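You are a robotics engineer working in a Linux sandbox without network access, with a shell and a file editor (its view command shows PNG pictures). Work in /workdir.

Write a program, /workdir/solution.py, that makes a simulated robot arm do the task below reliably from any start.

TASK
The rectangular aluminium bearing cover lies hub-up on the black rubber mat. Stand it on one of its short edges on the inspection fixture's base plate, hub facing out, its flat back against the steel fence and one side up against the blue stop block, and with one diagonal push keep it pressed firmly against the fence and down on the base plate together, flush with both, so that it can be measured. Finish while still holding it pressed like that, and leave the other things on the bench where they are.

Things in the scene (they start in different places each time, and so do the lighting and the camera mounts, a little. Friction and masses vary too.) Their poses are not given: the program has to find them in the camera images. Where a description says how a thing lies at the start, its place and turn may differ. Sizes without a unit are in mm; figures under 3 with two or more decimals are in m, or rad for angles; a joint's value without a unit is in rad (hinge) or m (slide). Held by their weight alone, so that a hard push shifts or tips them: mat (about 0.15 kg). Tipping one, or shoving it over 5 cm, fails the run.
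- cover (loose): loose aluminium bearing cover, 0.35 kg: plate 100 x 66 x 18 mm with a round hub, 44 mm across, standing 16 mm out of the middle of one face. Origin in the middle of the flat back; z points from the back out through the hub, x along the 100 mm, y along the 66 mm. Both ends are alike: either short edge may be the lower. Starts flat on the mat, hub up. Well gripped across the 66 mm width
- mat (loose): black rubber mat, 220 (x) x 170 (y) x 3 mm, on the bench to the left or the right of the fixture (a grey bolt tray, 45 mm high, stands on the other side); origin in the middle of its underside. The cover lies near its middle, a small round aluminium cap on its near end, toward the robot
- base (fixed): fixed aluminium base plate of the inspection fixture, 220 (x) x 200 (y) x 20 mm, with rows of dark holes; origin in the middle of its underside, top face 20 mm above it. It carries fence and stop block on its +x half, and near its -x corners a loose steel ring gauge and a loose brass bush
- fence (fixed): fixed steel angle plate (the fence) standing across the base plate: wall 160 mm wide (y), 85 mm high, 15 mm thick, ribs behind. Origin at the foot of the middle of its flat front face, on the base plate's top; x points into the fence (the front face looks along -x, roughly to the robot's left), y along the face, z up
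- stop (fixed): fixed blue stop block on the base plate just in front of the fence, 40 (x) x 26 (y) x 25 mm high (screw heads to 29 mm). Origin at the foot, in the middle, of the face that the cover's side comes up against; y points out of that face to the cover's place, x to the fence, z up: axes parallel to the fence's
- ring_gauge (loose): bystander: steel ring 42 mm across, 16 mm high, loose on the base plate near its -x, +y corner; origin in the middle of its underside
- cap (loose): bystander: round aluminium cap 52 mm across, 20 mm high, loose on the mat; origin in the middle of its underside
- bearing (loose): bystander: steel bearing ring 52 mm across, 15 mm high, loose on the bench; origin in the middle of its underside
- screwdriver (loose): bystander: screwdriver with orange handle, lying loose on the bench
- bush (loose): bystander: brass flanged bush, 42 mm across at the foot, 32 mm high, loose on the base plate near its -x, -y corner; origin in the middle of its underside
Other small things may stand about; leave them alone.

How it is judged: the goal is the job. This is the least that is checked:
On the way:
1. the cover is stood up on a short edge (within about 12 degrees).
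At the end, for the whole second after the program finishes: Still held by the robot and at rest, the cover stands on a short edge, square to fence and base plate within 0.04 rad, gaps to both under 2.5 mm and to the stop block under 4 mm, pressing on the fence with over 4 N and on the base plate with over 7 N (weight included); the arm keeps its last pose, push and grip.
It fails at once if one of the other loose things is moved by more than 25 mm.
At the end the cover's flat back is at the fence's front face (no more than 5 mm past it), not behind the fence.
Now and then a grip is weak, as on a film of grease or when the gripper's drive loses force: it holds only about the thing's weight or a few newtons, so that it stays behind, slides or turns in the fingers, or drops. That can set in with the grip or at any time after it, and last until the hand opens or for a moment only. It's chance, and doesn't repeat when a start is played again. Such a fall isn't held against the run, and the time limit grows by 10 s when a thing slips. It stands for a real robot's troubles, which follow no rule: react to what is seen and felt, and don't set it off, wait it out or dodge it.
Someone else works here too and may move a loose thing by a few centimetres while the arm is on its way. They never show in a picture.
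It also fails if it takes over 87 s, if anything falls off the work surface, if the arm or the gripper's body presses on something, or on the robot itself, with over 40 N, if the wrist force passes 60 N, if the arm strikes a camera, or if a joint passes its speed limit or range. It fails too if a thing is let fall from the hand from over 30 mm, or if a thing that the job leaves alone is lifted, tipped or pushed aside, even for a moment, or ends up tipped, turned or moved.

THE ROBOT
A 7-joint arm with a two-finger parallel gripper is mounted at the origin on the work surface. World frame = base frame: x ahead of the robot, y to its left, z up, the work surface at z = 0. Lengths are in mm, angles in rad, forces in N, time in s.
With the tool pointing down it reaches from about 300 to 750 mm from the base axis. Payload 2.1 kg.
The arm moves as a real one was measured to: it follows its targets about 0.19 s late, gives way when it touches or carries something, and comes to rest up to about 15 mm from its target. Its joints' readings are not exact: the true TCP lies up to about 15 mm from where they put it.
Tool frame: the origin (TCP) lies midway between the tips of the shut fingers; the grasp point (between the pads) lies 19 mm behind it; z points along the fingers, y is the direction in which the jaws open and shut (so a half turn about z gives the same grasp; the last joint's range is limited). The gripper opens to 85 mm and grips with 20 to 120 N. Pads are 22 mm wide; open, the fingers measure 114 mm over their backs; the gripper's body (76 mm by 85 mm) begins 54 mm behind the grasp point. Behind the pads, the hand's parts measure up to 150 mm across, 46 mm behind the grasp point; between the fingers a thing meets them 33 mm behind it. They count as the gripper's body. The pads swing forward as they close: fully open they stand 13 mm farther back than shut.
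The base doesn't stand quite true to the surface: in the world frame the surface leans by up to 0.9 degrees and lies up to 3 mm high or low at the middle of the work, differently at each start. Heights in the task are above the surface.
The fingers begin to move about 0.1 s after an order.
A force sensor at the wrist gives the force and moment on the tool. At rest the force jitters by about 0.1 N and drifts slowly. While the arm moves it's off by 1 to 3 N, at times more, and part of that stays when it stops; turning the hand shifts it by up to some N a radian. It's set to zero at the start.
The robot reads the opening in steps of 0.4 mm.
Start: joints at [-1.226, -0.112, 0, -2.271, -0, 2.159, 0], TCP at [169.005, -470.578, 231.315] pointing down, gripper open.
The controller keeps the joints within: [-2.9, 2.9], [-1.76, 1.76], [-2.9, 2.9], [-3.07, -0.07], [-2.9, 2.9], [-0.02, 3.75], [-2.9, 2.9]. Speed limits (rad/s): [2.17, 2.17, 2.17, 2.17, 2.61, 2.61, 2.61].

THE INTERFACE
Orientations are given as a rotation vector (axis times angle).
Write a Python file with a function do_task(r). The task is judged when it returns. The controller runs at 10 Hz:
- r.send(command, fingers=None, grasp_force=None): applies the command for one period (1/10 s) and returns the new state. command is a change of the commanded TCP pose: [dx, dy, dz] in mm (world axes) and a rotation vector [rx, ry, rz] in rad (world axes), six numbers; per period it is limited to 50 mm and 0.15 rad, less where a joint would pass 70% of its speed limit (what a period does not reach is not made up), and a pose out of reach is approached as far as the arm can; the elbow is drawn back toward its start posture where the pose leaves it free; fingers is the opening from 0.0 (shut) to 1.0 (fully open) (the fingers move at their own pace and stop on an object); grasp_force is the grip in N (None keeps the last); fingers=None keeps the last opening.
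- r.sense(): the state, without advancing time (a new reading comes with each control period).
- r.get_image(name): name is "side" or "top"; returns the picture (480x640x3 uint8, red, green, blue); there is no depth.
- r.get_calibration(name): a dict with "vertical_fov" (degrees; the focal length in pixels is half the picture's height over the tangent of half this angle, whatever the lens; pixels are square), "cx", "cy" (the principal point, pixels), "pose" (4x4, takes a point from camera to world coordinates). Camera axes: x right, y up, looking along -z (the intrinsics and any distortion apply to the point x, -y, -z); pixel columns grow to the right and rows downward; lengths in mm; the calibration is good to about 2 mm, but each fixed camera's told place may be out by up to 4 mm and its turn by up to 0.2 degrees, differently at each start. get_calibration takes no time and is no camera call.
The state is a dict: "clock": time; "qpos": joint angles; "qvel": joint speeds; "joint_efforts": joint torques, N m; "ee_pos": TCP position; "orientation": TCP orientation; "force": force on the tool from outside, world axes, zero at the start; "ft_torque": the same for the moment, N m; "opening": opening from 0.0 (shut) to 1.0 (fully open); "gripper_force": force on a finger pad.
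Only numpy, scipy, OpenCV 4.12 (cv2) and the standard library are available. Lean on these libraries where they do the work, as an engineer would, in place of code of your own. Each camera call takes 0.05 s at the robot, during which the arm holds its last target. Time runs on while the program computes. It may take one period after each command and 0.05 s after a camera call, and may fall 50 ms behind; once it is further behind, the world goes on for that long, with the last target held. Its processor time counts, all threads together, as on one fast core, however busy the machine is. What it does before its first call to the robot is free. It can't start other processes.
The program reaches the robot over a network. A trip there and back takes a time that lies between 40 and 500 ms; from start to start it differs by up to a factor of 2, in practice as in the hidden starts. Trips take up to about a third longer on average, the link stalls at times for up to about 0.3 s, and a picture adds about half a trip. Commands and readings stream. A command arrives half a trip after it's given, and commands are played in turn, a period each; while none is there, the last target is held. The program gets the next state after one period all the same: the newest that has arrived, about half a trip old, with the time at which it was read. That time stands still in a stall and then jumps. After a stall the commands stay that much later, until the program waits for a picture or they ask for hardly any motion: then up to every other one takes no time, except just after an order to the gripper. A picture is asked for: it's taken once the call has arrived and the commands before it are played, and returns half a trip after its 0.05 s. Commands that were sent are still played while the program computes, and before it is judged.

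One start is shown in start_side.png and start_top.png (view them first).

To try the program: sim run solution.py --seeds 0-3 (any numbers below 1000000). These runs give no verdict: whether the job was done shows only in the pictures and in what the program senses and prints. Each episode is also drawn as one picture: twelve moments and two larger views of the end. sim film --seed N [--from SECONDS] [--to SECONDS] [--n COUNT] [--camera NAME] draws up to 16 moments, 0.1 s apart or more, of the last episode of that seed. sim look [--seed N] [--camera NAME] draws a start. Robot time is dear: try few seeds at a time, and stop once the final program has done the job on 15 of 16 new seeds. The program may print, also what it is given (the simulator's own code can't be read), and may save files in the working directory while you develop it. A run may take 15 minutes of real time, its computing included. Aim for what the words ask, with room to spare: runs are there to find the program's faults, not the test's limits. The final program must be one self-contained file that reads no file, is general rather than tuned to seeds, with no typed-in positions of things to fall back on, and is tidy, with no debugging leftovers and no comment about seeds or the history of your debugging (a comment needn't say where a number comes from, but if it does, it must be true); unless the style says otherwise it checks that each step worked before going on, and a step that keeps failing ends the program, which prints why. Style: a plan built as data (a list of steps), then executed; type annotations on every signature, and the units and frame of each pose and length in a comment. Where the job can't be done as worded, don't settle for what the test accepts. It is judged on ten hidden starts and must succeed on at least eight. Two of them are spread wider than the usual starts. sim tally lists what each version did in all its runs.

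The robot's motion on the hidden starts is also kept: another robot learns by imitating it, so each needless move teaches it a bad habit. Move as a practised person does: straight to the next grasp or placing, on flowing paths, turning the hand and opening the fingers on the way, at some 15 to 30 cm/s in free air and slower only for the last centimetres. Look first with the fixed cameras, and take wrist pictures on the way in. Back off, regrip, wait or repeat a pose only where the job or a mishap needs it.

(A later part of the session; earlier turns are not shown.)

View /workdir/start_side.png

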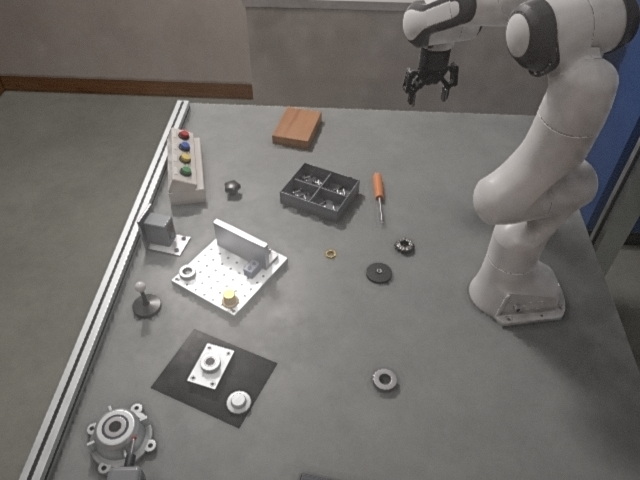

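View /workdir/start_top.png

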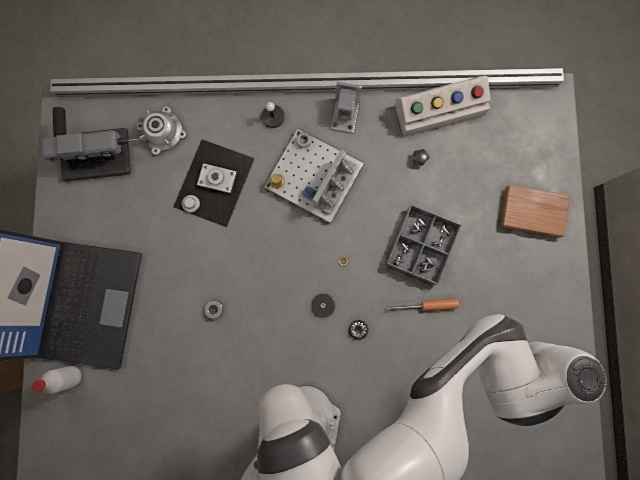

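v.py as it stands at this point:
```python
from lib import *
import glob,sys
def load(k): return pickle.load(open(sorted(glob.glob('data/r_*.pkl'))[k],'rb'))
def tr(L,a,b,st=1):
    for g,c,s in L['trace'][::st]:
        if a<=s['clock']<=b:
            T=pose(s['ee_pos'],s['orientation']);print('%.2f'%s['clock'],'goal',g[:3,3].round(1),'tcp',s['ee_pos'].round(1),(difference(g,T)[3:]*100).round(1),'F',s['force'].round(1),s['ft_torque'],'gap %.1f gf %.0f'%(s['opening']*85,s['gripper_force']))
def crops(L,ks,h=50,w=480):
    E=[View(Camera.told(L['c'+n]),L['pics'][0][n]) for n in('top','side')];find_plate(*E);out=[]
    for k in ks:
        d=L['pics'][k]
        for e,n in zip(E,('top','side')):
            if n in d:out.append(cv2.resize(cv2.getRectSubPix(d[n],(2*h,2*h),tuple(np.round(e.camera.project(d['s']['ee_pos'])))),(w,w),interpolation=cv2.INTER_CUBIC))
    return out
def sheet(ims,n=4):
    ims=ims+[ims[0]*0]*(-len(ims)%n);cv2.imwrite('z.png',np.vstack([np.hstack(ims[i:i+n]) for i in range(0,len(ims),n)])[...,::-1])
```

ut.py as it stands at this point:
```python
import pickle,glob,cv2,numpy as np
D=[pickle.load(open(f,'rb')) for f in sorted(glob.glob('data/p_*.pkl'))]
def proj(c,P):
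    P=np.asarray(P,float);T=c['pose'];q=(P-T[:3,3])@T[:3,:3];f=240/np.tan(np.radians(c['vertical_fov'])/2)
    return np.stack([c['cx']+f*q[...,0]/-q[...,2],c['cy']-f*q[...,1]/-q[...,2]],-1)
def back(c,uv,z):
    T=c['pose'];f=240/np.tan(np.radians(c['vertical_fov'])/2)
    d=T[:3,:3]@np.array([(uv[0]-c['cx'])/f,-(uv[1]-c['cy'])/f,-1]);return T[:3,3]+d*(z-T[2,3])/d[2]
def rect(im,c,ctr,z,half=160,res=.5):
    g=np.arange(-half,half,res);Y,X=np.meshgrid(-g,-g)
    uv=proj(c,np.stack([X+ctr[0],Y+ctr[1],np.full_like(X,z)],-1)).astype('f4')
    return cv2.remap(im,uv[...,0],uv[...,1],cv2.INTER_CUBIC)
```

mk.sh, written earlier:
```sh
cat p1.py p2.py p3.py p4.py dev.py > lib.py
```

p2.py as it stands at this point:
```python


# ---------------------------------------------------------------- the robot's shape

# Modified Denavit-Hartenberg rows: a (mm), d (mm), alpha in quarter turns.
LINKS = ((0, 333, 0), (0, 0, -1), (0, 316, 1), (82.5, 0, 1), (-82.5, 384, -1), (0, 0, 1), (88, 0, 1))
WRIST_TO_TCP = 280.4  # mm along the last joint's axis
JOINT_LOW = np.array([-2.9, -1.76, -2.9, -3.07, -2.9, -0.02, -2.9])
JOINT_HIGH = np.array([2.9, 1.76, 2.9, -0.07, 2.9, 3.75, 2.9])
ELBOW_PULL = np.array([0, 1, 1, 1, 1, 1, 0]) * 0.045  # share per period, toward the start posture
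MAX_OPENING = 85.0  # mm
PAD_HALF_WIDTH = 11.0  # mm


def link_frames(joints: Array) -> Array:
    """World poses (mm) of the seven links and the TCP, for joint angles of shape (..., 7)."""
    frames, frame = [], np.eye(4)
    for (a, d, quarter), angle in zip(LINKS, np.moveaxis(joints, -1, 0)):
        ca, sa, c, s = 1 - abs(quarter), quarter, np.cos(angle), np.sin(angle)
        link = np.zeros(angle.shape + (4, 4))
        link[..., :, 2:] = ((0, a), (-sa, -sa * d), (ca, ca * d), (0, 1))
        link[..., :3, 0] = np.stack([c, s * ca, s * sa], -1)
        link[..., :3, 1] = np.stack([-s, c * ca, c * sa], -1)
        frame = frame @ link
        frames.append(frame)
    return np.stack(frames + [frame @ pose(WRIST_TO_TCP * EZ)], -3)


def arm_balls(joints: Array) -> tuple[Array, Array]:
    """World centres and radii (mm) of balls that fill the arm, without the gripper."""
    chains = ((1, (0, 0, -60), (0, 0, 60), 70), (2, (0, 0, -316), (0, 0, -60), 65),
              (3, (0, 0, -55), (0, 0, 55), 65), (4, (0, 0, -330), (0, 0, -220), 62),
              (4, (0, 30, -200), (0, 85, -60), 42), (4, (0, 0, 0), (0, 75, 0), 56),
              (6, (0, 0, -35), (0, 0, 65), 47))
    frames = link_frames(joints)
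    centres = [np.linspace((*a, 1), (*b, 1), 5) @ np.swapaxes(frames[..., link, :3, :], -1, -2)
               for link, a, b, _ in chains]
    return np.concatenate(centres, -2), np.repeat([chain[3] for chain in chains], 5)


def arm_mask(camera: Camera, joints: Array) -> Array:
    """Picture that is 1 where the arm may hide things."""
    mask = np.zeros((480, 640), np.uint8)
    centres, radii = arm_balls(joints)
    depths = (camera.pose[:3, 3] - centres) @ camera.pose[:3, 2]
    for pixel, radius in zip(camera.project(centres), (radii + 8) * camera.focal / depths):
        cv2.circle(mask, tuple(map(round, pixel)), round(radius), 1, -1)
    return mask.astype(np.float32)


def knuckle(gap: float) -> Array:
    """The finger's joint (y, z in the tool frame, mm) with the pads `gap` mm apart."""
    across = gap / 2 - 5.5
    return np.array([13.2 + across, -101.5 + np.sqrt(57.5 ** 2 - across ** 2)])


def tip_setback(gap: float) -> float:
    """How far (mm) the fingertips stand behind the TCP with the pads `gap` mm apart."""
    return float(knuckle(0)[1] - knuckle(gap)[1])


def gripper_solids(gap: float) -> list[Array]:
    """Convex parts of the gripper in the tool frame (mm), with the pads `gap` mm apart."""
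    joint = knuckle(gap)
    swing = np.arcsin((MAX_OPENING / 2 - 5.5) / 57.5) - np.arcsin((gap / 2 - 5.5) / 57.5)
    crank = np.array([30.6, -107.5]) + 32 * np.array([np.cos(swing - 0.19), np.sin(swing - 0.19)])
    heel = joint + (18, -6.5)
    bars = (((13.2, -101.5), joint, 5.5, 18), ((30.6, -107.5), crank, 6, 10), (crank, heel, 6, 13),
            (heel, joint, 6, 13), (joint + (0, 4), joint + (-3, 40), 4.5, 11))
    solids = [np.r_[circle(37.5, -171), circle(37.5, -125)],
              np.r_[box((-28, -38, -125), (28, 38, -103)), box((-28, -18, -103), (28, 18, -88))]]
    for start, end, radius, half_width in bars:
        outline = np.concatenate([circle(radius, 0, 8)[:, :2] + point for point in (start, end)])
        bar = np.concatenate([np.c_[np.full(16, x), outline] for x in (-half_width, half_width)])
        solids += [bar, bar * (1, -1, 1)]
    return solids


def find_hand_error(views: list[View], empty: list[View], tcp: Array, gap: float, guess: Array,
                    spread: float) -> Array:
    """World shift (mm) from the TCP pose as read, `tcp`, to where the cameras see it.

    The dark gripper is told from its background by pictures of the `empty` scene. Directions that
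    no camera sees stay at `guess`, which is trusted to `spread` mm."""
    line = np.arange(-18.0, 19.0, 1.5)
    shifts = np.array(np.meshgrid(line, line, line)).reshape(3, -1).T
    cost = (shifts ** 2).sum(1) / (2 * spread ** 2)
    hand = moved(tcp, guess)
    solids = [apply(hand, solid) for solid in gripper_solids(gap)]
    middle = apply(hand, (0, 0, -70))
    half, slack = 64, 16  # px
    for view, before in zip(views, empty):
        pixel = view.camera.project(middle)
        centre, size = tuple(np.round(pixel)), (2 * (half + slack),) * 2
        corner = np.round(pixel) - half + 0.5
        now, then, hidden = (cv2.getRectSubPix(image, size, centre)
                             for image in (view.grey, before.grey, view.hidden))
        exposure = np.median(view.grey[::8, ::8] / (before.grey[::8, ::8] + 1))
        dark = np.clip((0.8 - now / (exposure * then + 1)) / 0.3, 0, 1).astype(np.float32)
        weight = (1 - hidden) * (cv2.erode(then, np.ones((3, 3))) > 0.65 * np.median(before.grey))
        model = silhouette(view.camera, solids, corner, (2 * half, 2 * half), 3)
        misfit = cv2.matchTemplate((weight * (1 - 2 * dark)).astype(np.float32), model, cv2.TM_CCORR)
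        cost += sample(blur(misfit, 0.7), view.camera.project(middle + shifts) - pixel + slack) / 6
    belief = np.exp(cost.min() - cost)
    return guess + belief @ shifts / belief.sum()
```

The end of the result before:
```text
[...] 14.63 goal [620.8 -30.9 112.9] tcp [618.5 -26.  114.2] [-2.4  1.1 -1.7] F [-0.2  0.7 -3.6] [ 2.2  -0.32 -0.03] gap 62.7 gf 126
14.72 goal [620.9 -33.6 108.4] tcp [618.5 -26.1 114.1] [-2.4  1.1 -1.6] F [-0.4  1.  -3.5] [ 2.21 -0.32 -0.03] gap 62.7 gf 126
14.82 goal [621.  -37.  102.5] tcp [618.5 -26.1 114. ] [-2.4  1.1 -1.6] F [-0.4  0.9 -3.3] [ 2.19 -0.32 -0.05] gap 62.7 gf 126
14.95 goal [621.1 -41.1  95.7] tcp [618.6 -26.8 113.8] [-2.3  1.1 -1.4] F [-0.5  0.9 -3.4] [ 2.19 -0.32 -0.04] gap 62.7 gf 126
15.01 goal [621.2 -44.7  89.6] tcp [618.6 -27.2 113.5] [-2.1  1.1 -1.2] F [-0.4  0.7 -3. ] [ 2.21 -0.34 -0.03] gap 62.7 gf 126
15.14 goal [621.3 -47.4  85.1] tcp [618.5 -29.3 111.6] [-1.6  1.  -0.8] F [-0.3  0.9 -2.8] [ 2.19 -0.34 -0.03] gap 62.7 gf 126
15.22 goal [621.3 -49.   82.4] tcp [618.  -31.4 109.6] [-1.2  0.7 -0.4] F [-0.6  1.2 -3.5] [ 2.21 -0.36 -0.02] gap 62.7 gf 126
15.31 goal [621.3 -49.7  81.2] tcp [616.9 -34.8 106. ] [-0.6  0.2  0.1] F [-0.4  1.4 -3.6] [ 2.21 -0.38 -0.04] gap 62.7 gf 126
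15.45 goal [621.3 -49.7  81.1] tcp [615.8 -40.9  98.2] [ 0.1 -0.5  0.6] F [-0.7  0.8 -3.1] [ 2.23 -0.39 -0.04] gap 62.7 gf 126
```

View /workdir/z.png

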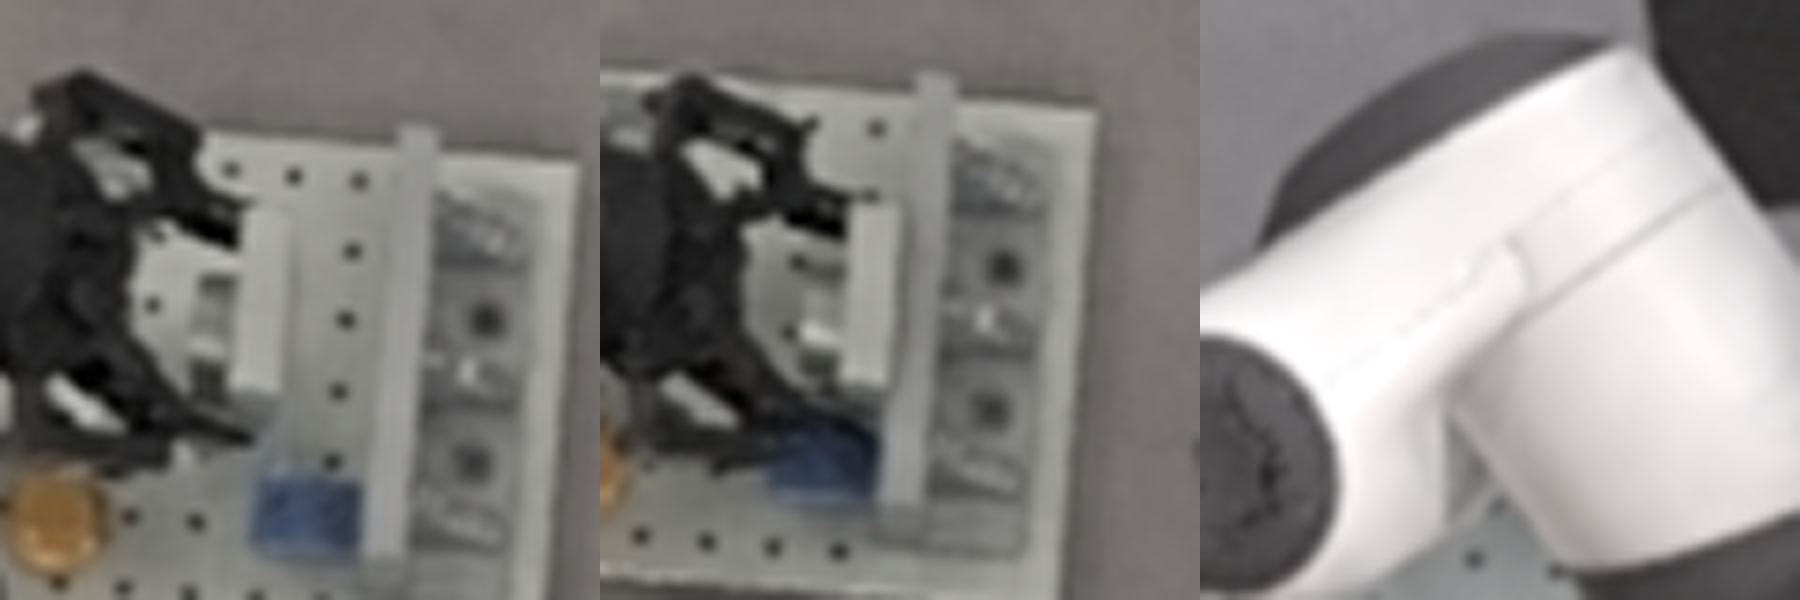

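```bash
cd /workdir; cat > a6.py <<'E'
from v import *
L=load(-1);T=L['trace']
def jac(q):
    f=link_frames(q);return np.c_[np.cross(f[:7,:3,2],(f[7,:3,3]-f[:7,:3,3])/1000),f[:7,:3,2]].T
i0=[i for i,t in enumerate(T) if 15.8<t[2]['clock']<16.5]
W=lambda s:np.r_[s['force'],s['ft_torque']]
w0=np.mean([W(T[i][2]) for i in i0],0)
ii=[i for i,t in enumerate(T) if t[2]['clock']>17]
def wr(s,l):
    w=W(s)-w0;R=pose(rotvec=s['orientation'])[:3,:3];return np.r_[w[:3],w[3:]+np.cross(-l*R[:,2],w[:3])]
for l in(.17,.2,.23,.25,.28,.3):
    r=np.array([T[i][2]['joint_efforts']+jac(T[i][2]['qpos']).T@wr(T[i][2],l) for i in i0+ii if T[i][2]['clock']<23]);print(l,r.std(0))
Kq=np.array([40,30,50,25,35,25,10.])
for kx,kr in((400,15),(750,15)):
  print(kx)
  for i in ii[5:75:10]+ii[80::25]:
    s=T[i][2];J=jac(s['qpos']);K=np.linalg.inv(J/Kq@J.T)+np.diag([kx]*3+[kr]*3)
    d=difference(T[i-4][1],pose(s['ee_pos'],s['orientation']));d[:3]/=1000
    print(K@d+[0,0,-3.4,0,0,0],-wr(s,.28))
print(K)
E
python3 a6.py
```

```text
0.17 [0.18 0.53 0.75 0.38 0.1  0.17 0.12]
0.2 [0.14 0.54 0.75 0.39 0.05 0.13 0.12]
0.23 [0.11 0.55 0.76 0.42 0.02 0.09 0.12]
0.25 [0.11 0.56 0.77 0.43 0.04 0.06 0.12]
0.28 [0.11 0.57 0.78 0.46 0.08 0.03 0.12]
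0.3 [0.12 0.58 0.78 0.48 0.12 0.03 0.12]
400
[-11.56  -6.24  -1.35   0.82  -1.55   1.43] [-1.51 -4.23 -6.05 -0.28  0.08  0.  ]
[-14.37  -6.02  -0.48   0.6   -1.18   0.91] [-4.06 -4.44 -5.4  -0.3   0.13 -0.03]
[-16.51  -7.33  -1.49   0.58  -1.22   0.93] [-6.53 -5.33 -5.75 -0.3  -0.22  0.29]
[-15.79 -11.89  -6.71   0.57  -1.39   1.13] [ -5.66 -10.28 -11.9   -0.48  -0.52   0.49]
[-16.06 -15.16  -9.75   0.64  -1.59   1.31] [ -5.45 -13.36 -15.24  -0.46  -0.72   0.65]
[-16.17 -17.11 -11.49   0.6   -1.6    1.29] [ -5.4  -16.08 -17.58  -0.37  -0.82   0.72]
[-19.4  -19.02 -12.36   0.22  -3.4    2.76] [ -5.49 -15.06 -18.83  -0.21  -1.     0.42]
[ -6.28 -14.61 -13.22   0.13   2.23  -1.42] [ -6.83 -15.05 -15.13  -0.18  -0.52   0.69]
[-18.58 -18.05 -11.57   0.12  -2.5    2.25] [ -5.03 -14.55 -17.89  -0.09  -0.13   0.06]
[-12.41 -16.01 -12.2   -0.89  -0.39   0.11] [ -6.7  -16.79 -15.89   0.89  -1.06   0.64]
[-14.77 -17.53 -12.06   1.05  -0.87   0.87] [ -5.23 -15.06 -17.52  -1.    -0.61   0.58]
[-10.9  -16.58 -12.35  -0.01   0.44  -0.46] [ -6.41 -15.73 -17.9   -0.19  -0.91   0.79]
[-13.36 -16.9  -12.29   0.1   -0.44   0.66] [ -5.65 -14.66 -15.12  -0.04  -0.29  -0.33]
750
[-15.49  -9.63  -1.     0.82  -1.55   1.43] [-1.51 -4.23 -6.05 -0.28  0.08  0.  ]
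[-20.52  -9.81   0.01   0.6   -1.18   0.91] [-4.06 -4.44 -5.4  -0.3   0.13 -0.03]
[-24.   -12.09  -1.91   0.58  -1.22   0.93] [-6.53 -5.33 -5.75 -0.3  -0.22  0.29]
[-23.42 -19.72 -10.32   0.57  -1.39   1.13] [ -5.66 -10.28 -11.9   -0.48  -0.52   0.49]
[-24.03 -25.14 -15.26   0.64  -1.59   1.31] [ -5.45 -13.36 -15.24  -0.46  -0.72   0.65]
[-24.5  -28.51 -18.08   0.6   -1.6    1.29] [ -5.4  -16.08 -17.58  -0.37  -0.82   0.72]
[-27.53 -30.77 -19.39   0.22  -3.4    2.76] [ -5.49 -15.06 -18.83  -0.21  -1.     0.42]
[-14.07 -26.5  -20.65   0.13   2.23  -1.42] [ -6.83 -15.05 -15.13  -0.18  -0.52   0.69]
[-27.06 -29.68 -18.26   0.12  -2.5    2.25] [ -5.03 -14.55 -17.89  -0.09  -0.13   0.06]
[-20.8  -28.07 -18.98  -0.89  -0.39   0.11] [ -6.7  -16.79 -15.89   0.89  -1.06   0.64]
[-23.14 -29.38 -19.08   1.05  -0.87   0.87] [ -5.23 -15.06 -17.52  -1.    -0.61   0.58]
[-19.32 -29.15 -19.3   -0.01   0.44  -0.46] [ -6.41 -15.73 -17.9   -0.19  -0.91   0.79]
[-21.63 -28.88 -19.31   0.1   -0.44   0.66] [ -5.65 -14.66 -15.12  -0.04  -0.29  -0.33]
[[1497.59  179.02 -158.51  -54.43  184.4  -179.86]
 [ 179.02  925.57    4.56  -41.6    66.36  -79.35]
 [-158.51    4.56  918.04   11.52   -3.65   16.66]
 [ -54.43  -41.6    11.52   55.13   -8.31   13.92]
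 [ 184.4    66.36   -3.65   -8.31   81.1   -56.87]
 [-179.86  -79.35   16.66   13.92  -56.87   80.13]]
```

```bash
cd /workdir; python3 - <<'E'
s=open('p2.py').read()
a=s.index('def find_hand_error')
s=s[:a]+'''def find_hand_error(views: list[View], empty: list[View], tcp: Array, gap: float, guess: Array,
                    spread: float) -> tuple[Array, Array]:
    """World shift (mm) from the TCP pose as read, `tcp`, to where it is seen, and its covariance.

    The dark gripper is told from its background by pictures of the `empty` scene. Directions that
    no camera sees stay at `guess`, which is trusted to `spread` mm."""
'''+s[s.index('    line = np.arange(-18.0'):].replace("return guess + belief @ shifts / belief.sum()","return guess + belief @ shifts / belief.sum(), np.cov(shifts.T, aweights=belief, bias=True) + np.eye(3)")
open('p2.py','w').write(s.rstrip()+'\n')
E
sh mk.sh; cat > a7.py <<'E'
from v import *
from ut import D
def jac(q):
    f=link_frames(q);return np.c_[np.cross(f[:7,:3,2],(f[7,:3,3]-f[:7,:3,3])),f[:7,:3,2]].T
obs=[]
def add(V,E,s,tag):
    T=pose(s['ee_pos'],s['orientation']);m,C=find_hand_error(V,E,T,min(85,85*s['opening']),np.zeros(3),10)
    I=np.linalg.inv(C);obs.append((jac(s['qpos'])[:3],m,C,tag))
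for d in D:
    E=[View(Camera.told(d['c'+n]),d[n]) for n in('top','side')];find_plate(*E);s=d['s'];v=E[1];v.hidden=arm_mask(v.camera,s['qpos'])
    add([v],[View(v.camera,cv2.morphologyEx(v.rgb,cv2.MORPH_CLOSE,np.ones((41,41))))],s,'start')
for f in sorted(glob.glob('data/[mr]_*.pkl')):
    L=pickle.load(open(f,'rb'));E={n:View(Camera.told(L['c'+n]),L['pics'][0][n]) for n in('top','side')};find_plate(*E.values())
    for d in L['pics'][1:3]:
        ns=[n for n in E if n in d];add([View(E[n].camera,d[n],arm_mask(E[n].camera,d['s']['qpos'])) for n in ns],[E[n] for n in ns],d['s'],f[5:6]+f[-10:-4])
A=[np.eye(7)/.015];b=[np.zeros(7)]
for J,m,C,t in obs:
    W=np.linalg.cholesky(np.linalg.inv(C+9*np.eye(3))).T*(.4 if t=='start' else 1);A.append(W@J);b.append(W@m)
A=np.vstack(A);x=np.linalg.lstsq(A,np.concatenate(b))[0];print(x*1000,np.sqrt(np.diag(np.linalg.inv(A.T@A)))*1000)
for J,m,C,t in obs[10:]:print(t,m,J@x,m-J@x,np.sqrt(np.diag(C)))
print(jac(np.array([.33,.67,-.12,-1.75,-.8,1.93,2.37]))[3:]@x*100)
E
python3 a7.py
```

```text
[-2.61  6.57  9.14 -7.04 14.33 -6.77 -0.  ] [ 5.23  3.97  5.08  3.35  5.93  4.56 15.  ]
start [ 1.82  4.46 -8.88] [ 3.55  7.19 -7.07] [-1.73 -2.73 -1.82] [1.75 7.14 4.53]
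start [ 4.28  2.5  -6.21] [ 3.55  7.19 -7.07] [ 0.73 -4.69  0.86] [1.58 7.78 4.83]
m916222 [-1.18 12.61 -4.66] [ 0.62  9.55 -2.24] [-1.79  3.06 -2.42] [1.18 1.94 2.19]
m916222 [-10.91   4.69   0.14] [-8.04  3.78 -8.78] [-2.87  0.92  8.93] [2.43 1.54 7.5 ]
m884099 [-1.3   0.06 -7.49] [-3.83 -1.55 -6.05] [ 2.53  1.61 -1.44] [1.39 1.7  2.56]
m884099 [ -1.15   3.76 -14.47] [-4.57  2.58 -5.87] [ 3.42  1.18 -8.6 ] [1.53 1.43 2.61]
m037663 [ 1.05  8.51 -1.21] [ 3.11  9.39 -2.26] [-2.05 -0.88  1.05] [1.38 2.26 2.89]
m037663 [-9.98  2.21 -1.42] [-8.41  4.22 -5.87] [-1.57 -2.01  4.46] [2.09 1.54 8.21]
m031272 [-6.78  4.39 -3.06] [-7.1   6.6  -2.84] [ 0.32 -2.21 -0.22] [1.49 5.09 7.17]
m031272 [-9.99 -0.63 -1.31] [-8.56  2.84 -6.9 ] [-1.42 -3.48  5.59] [1.94 1.57 8.35]
r794099 [-0.44  6.89 -8.76] [ 0.21 10.21 -2.58] [-0.65 -3.32 -6.18] [1.22 3.75 3.33]
r794099 [-11.88   5.99  -2.19] [-8.29  3.52 -8.69] [-3.59  2.47  6.5 ] [2.65 1.66 8.39]
[ 0.64  1.98 -1.02]
```

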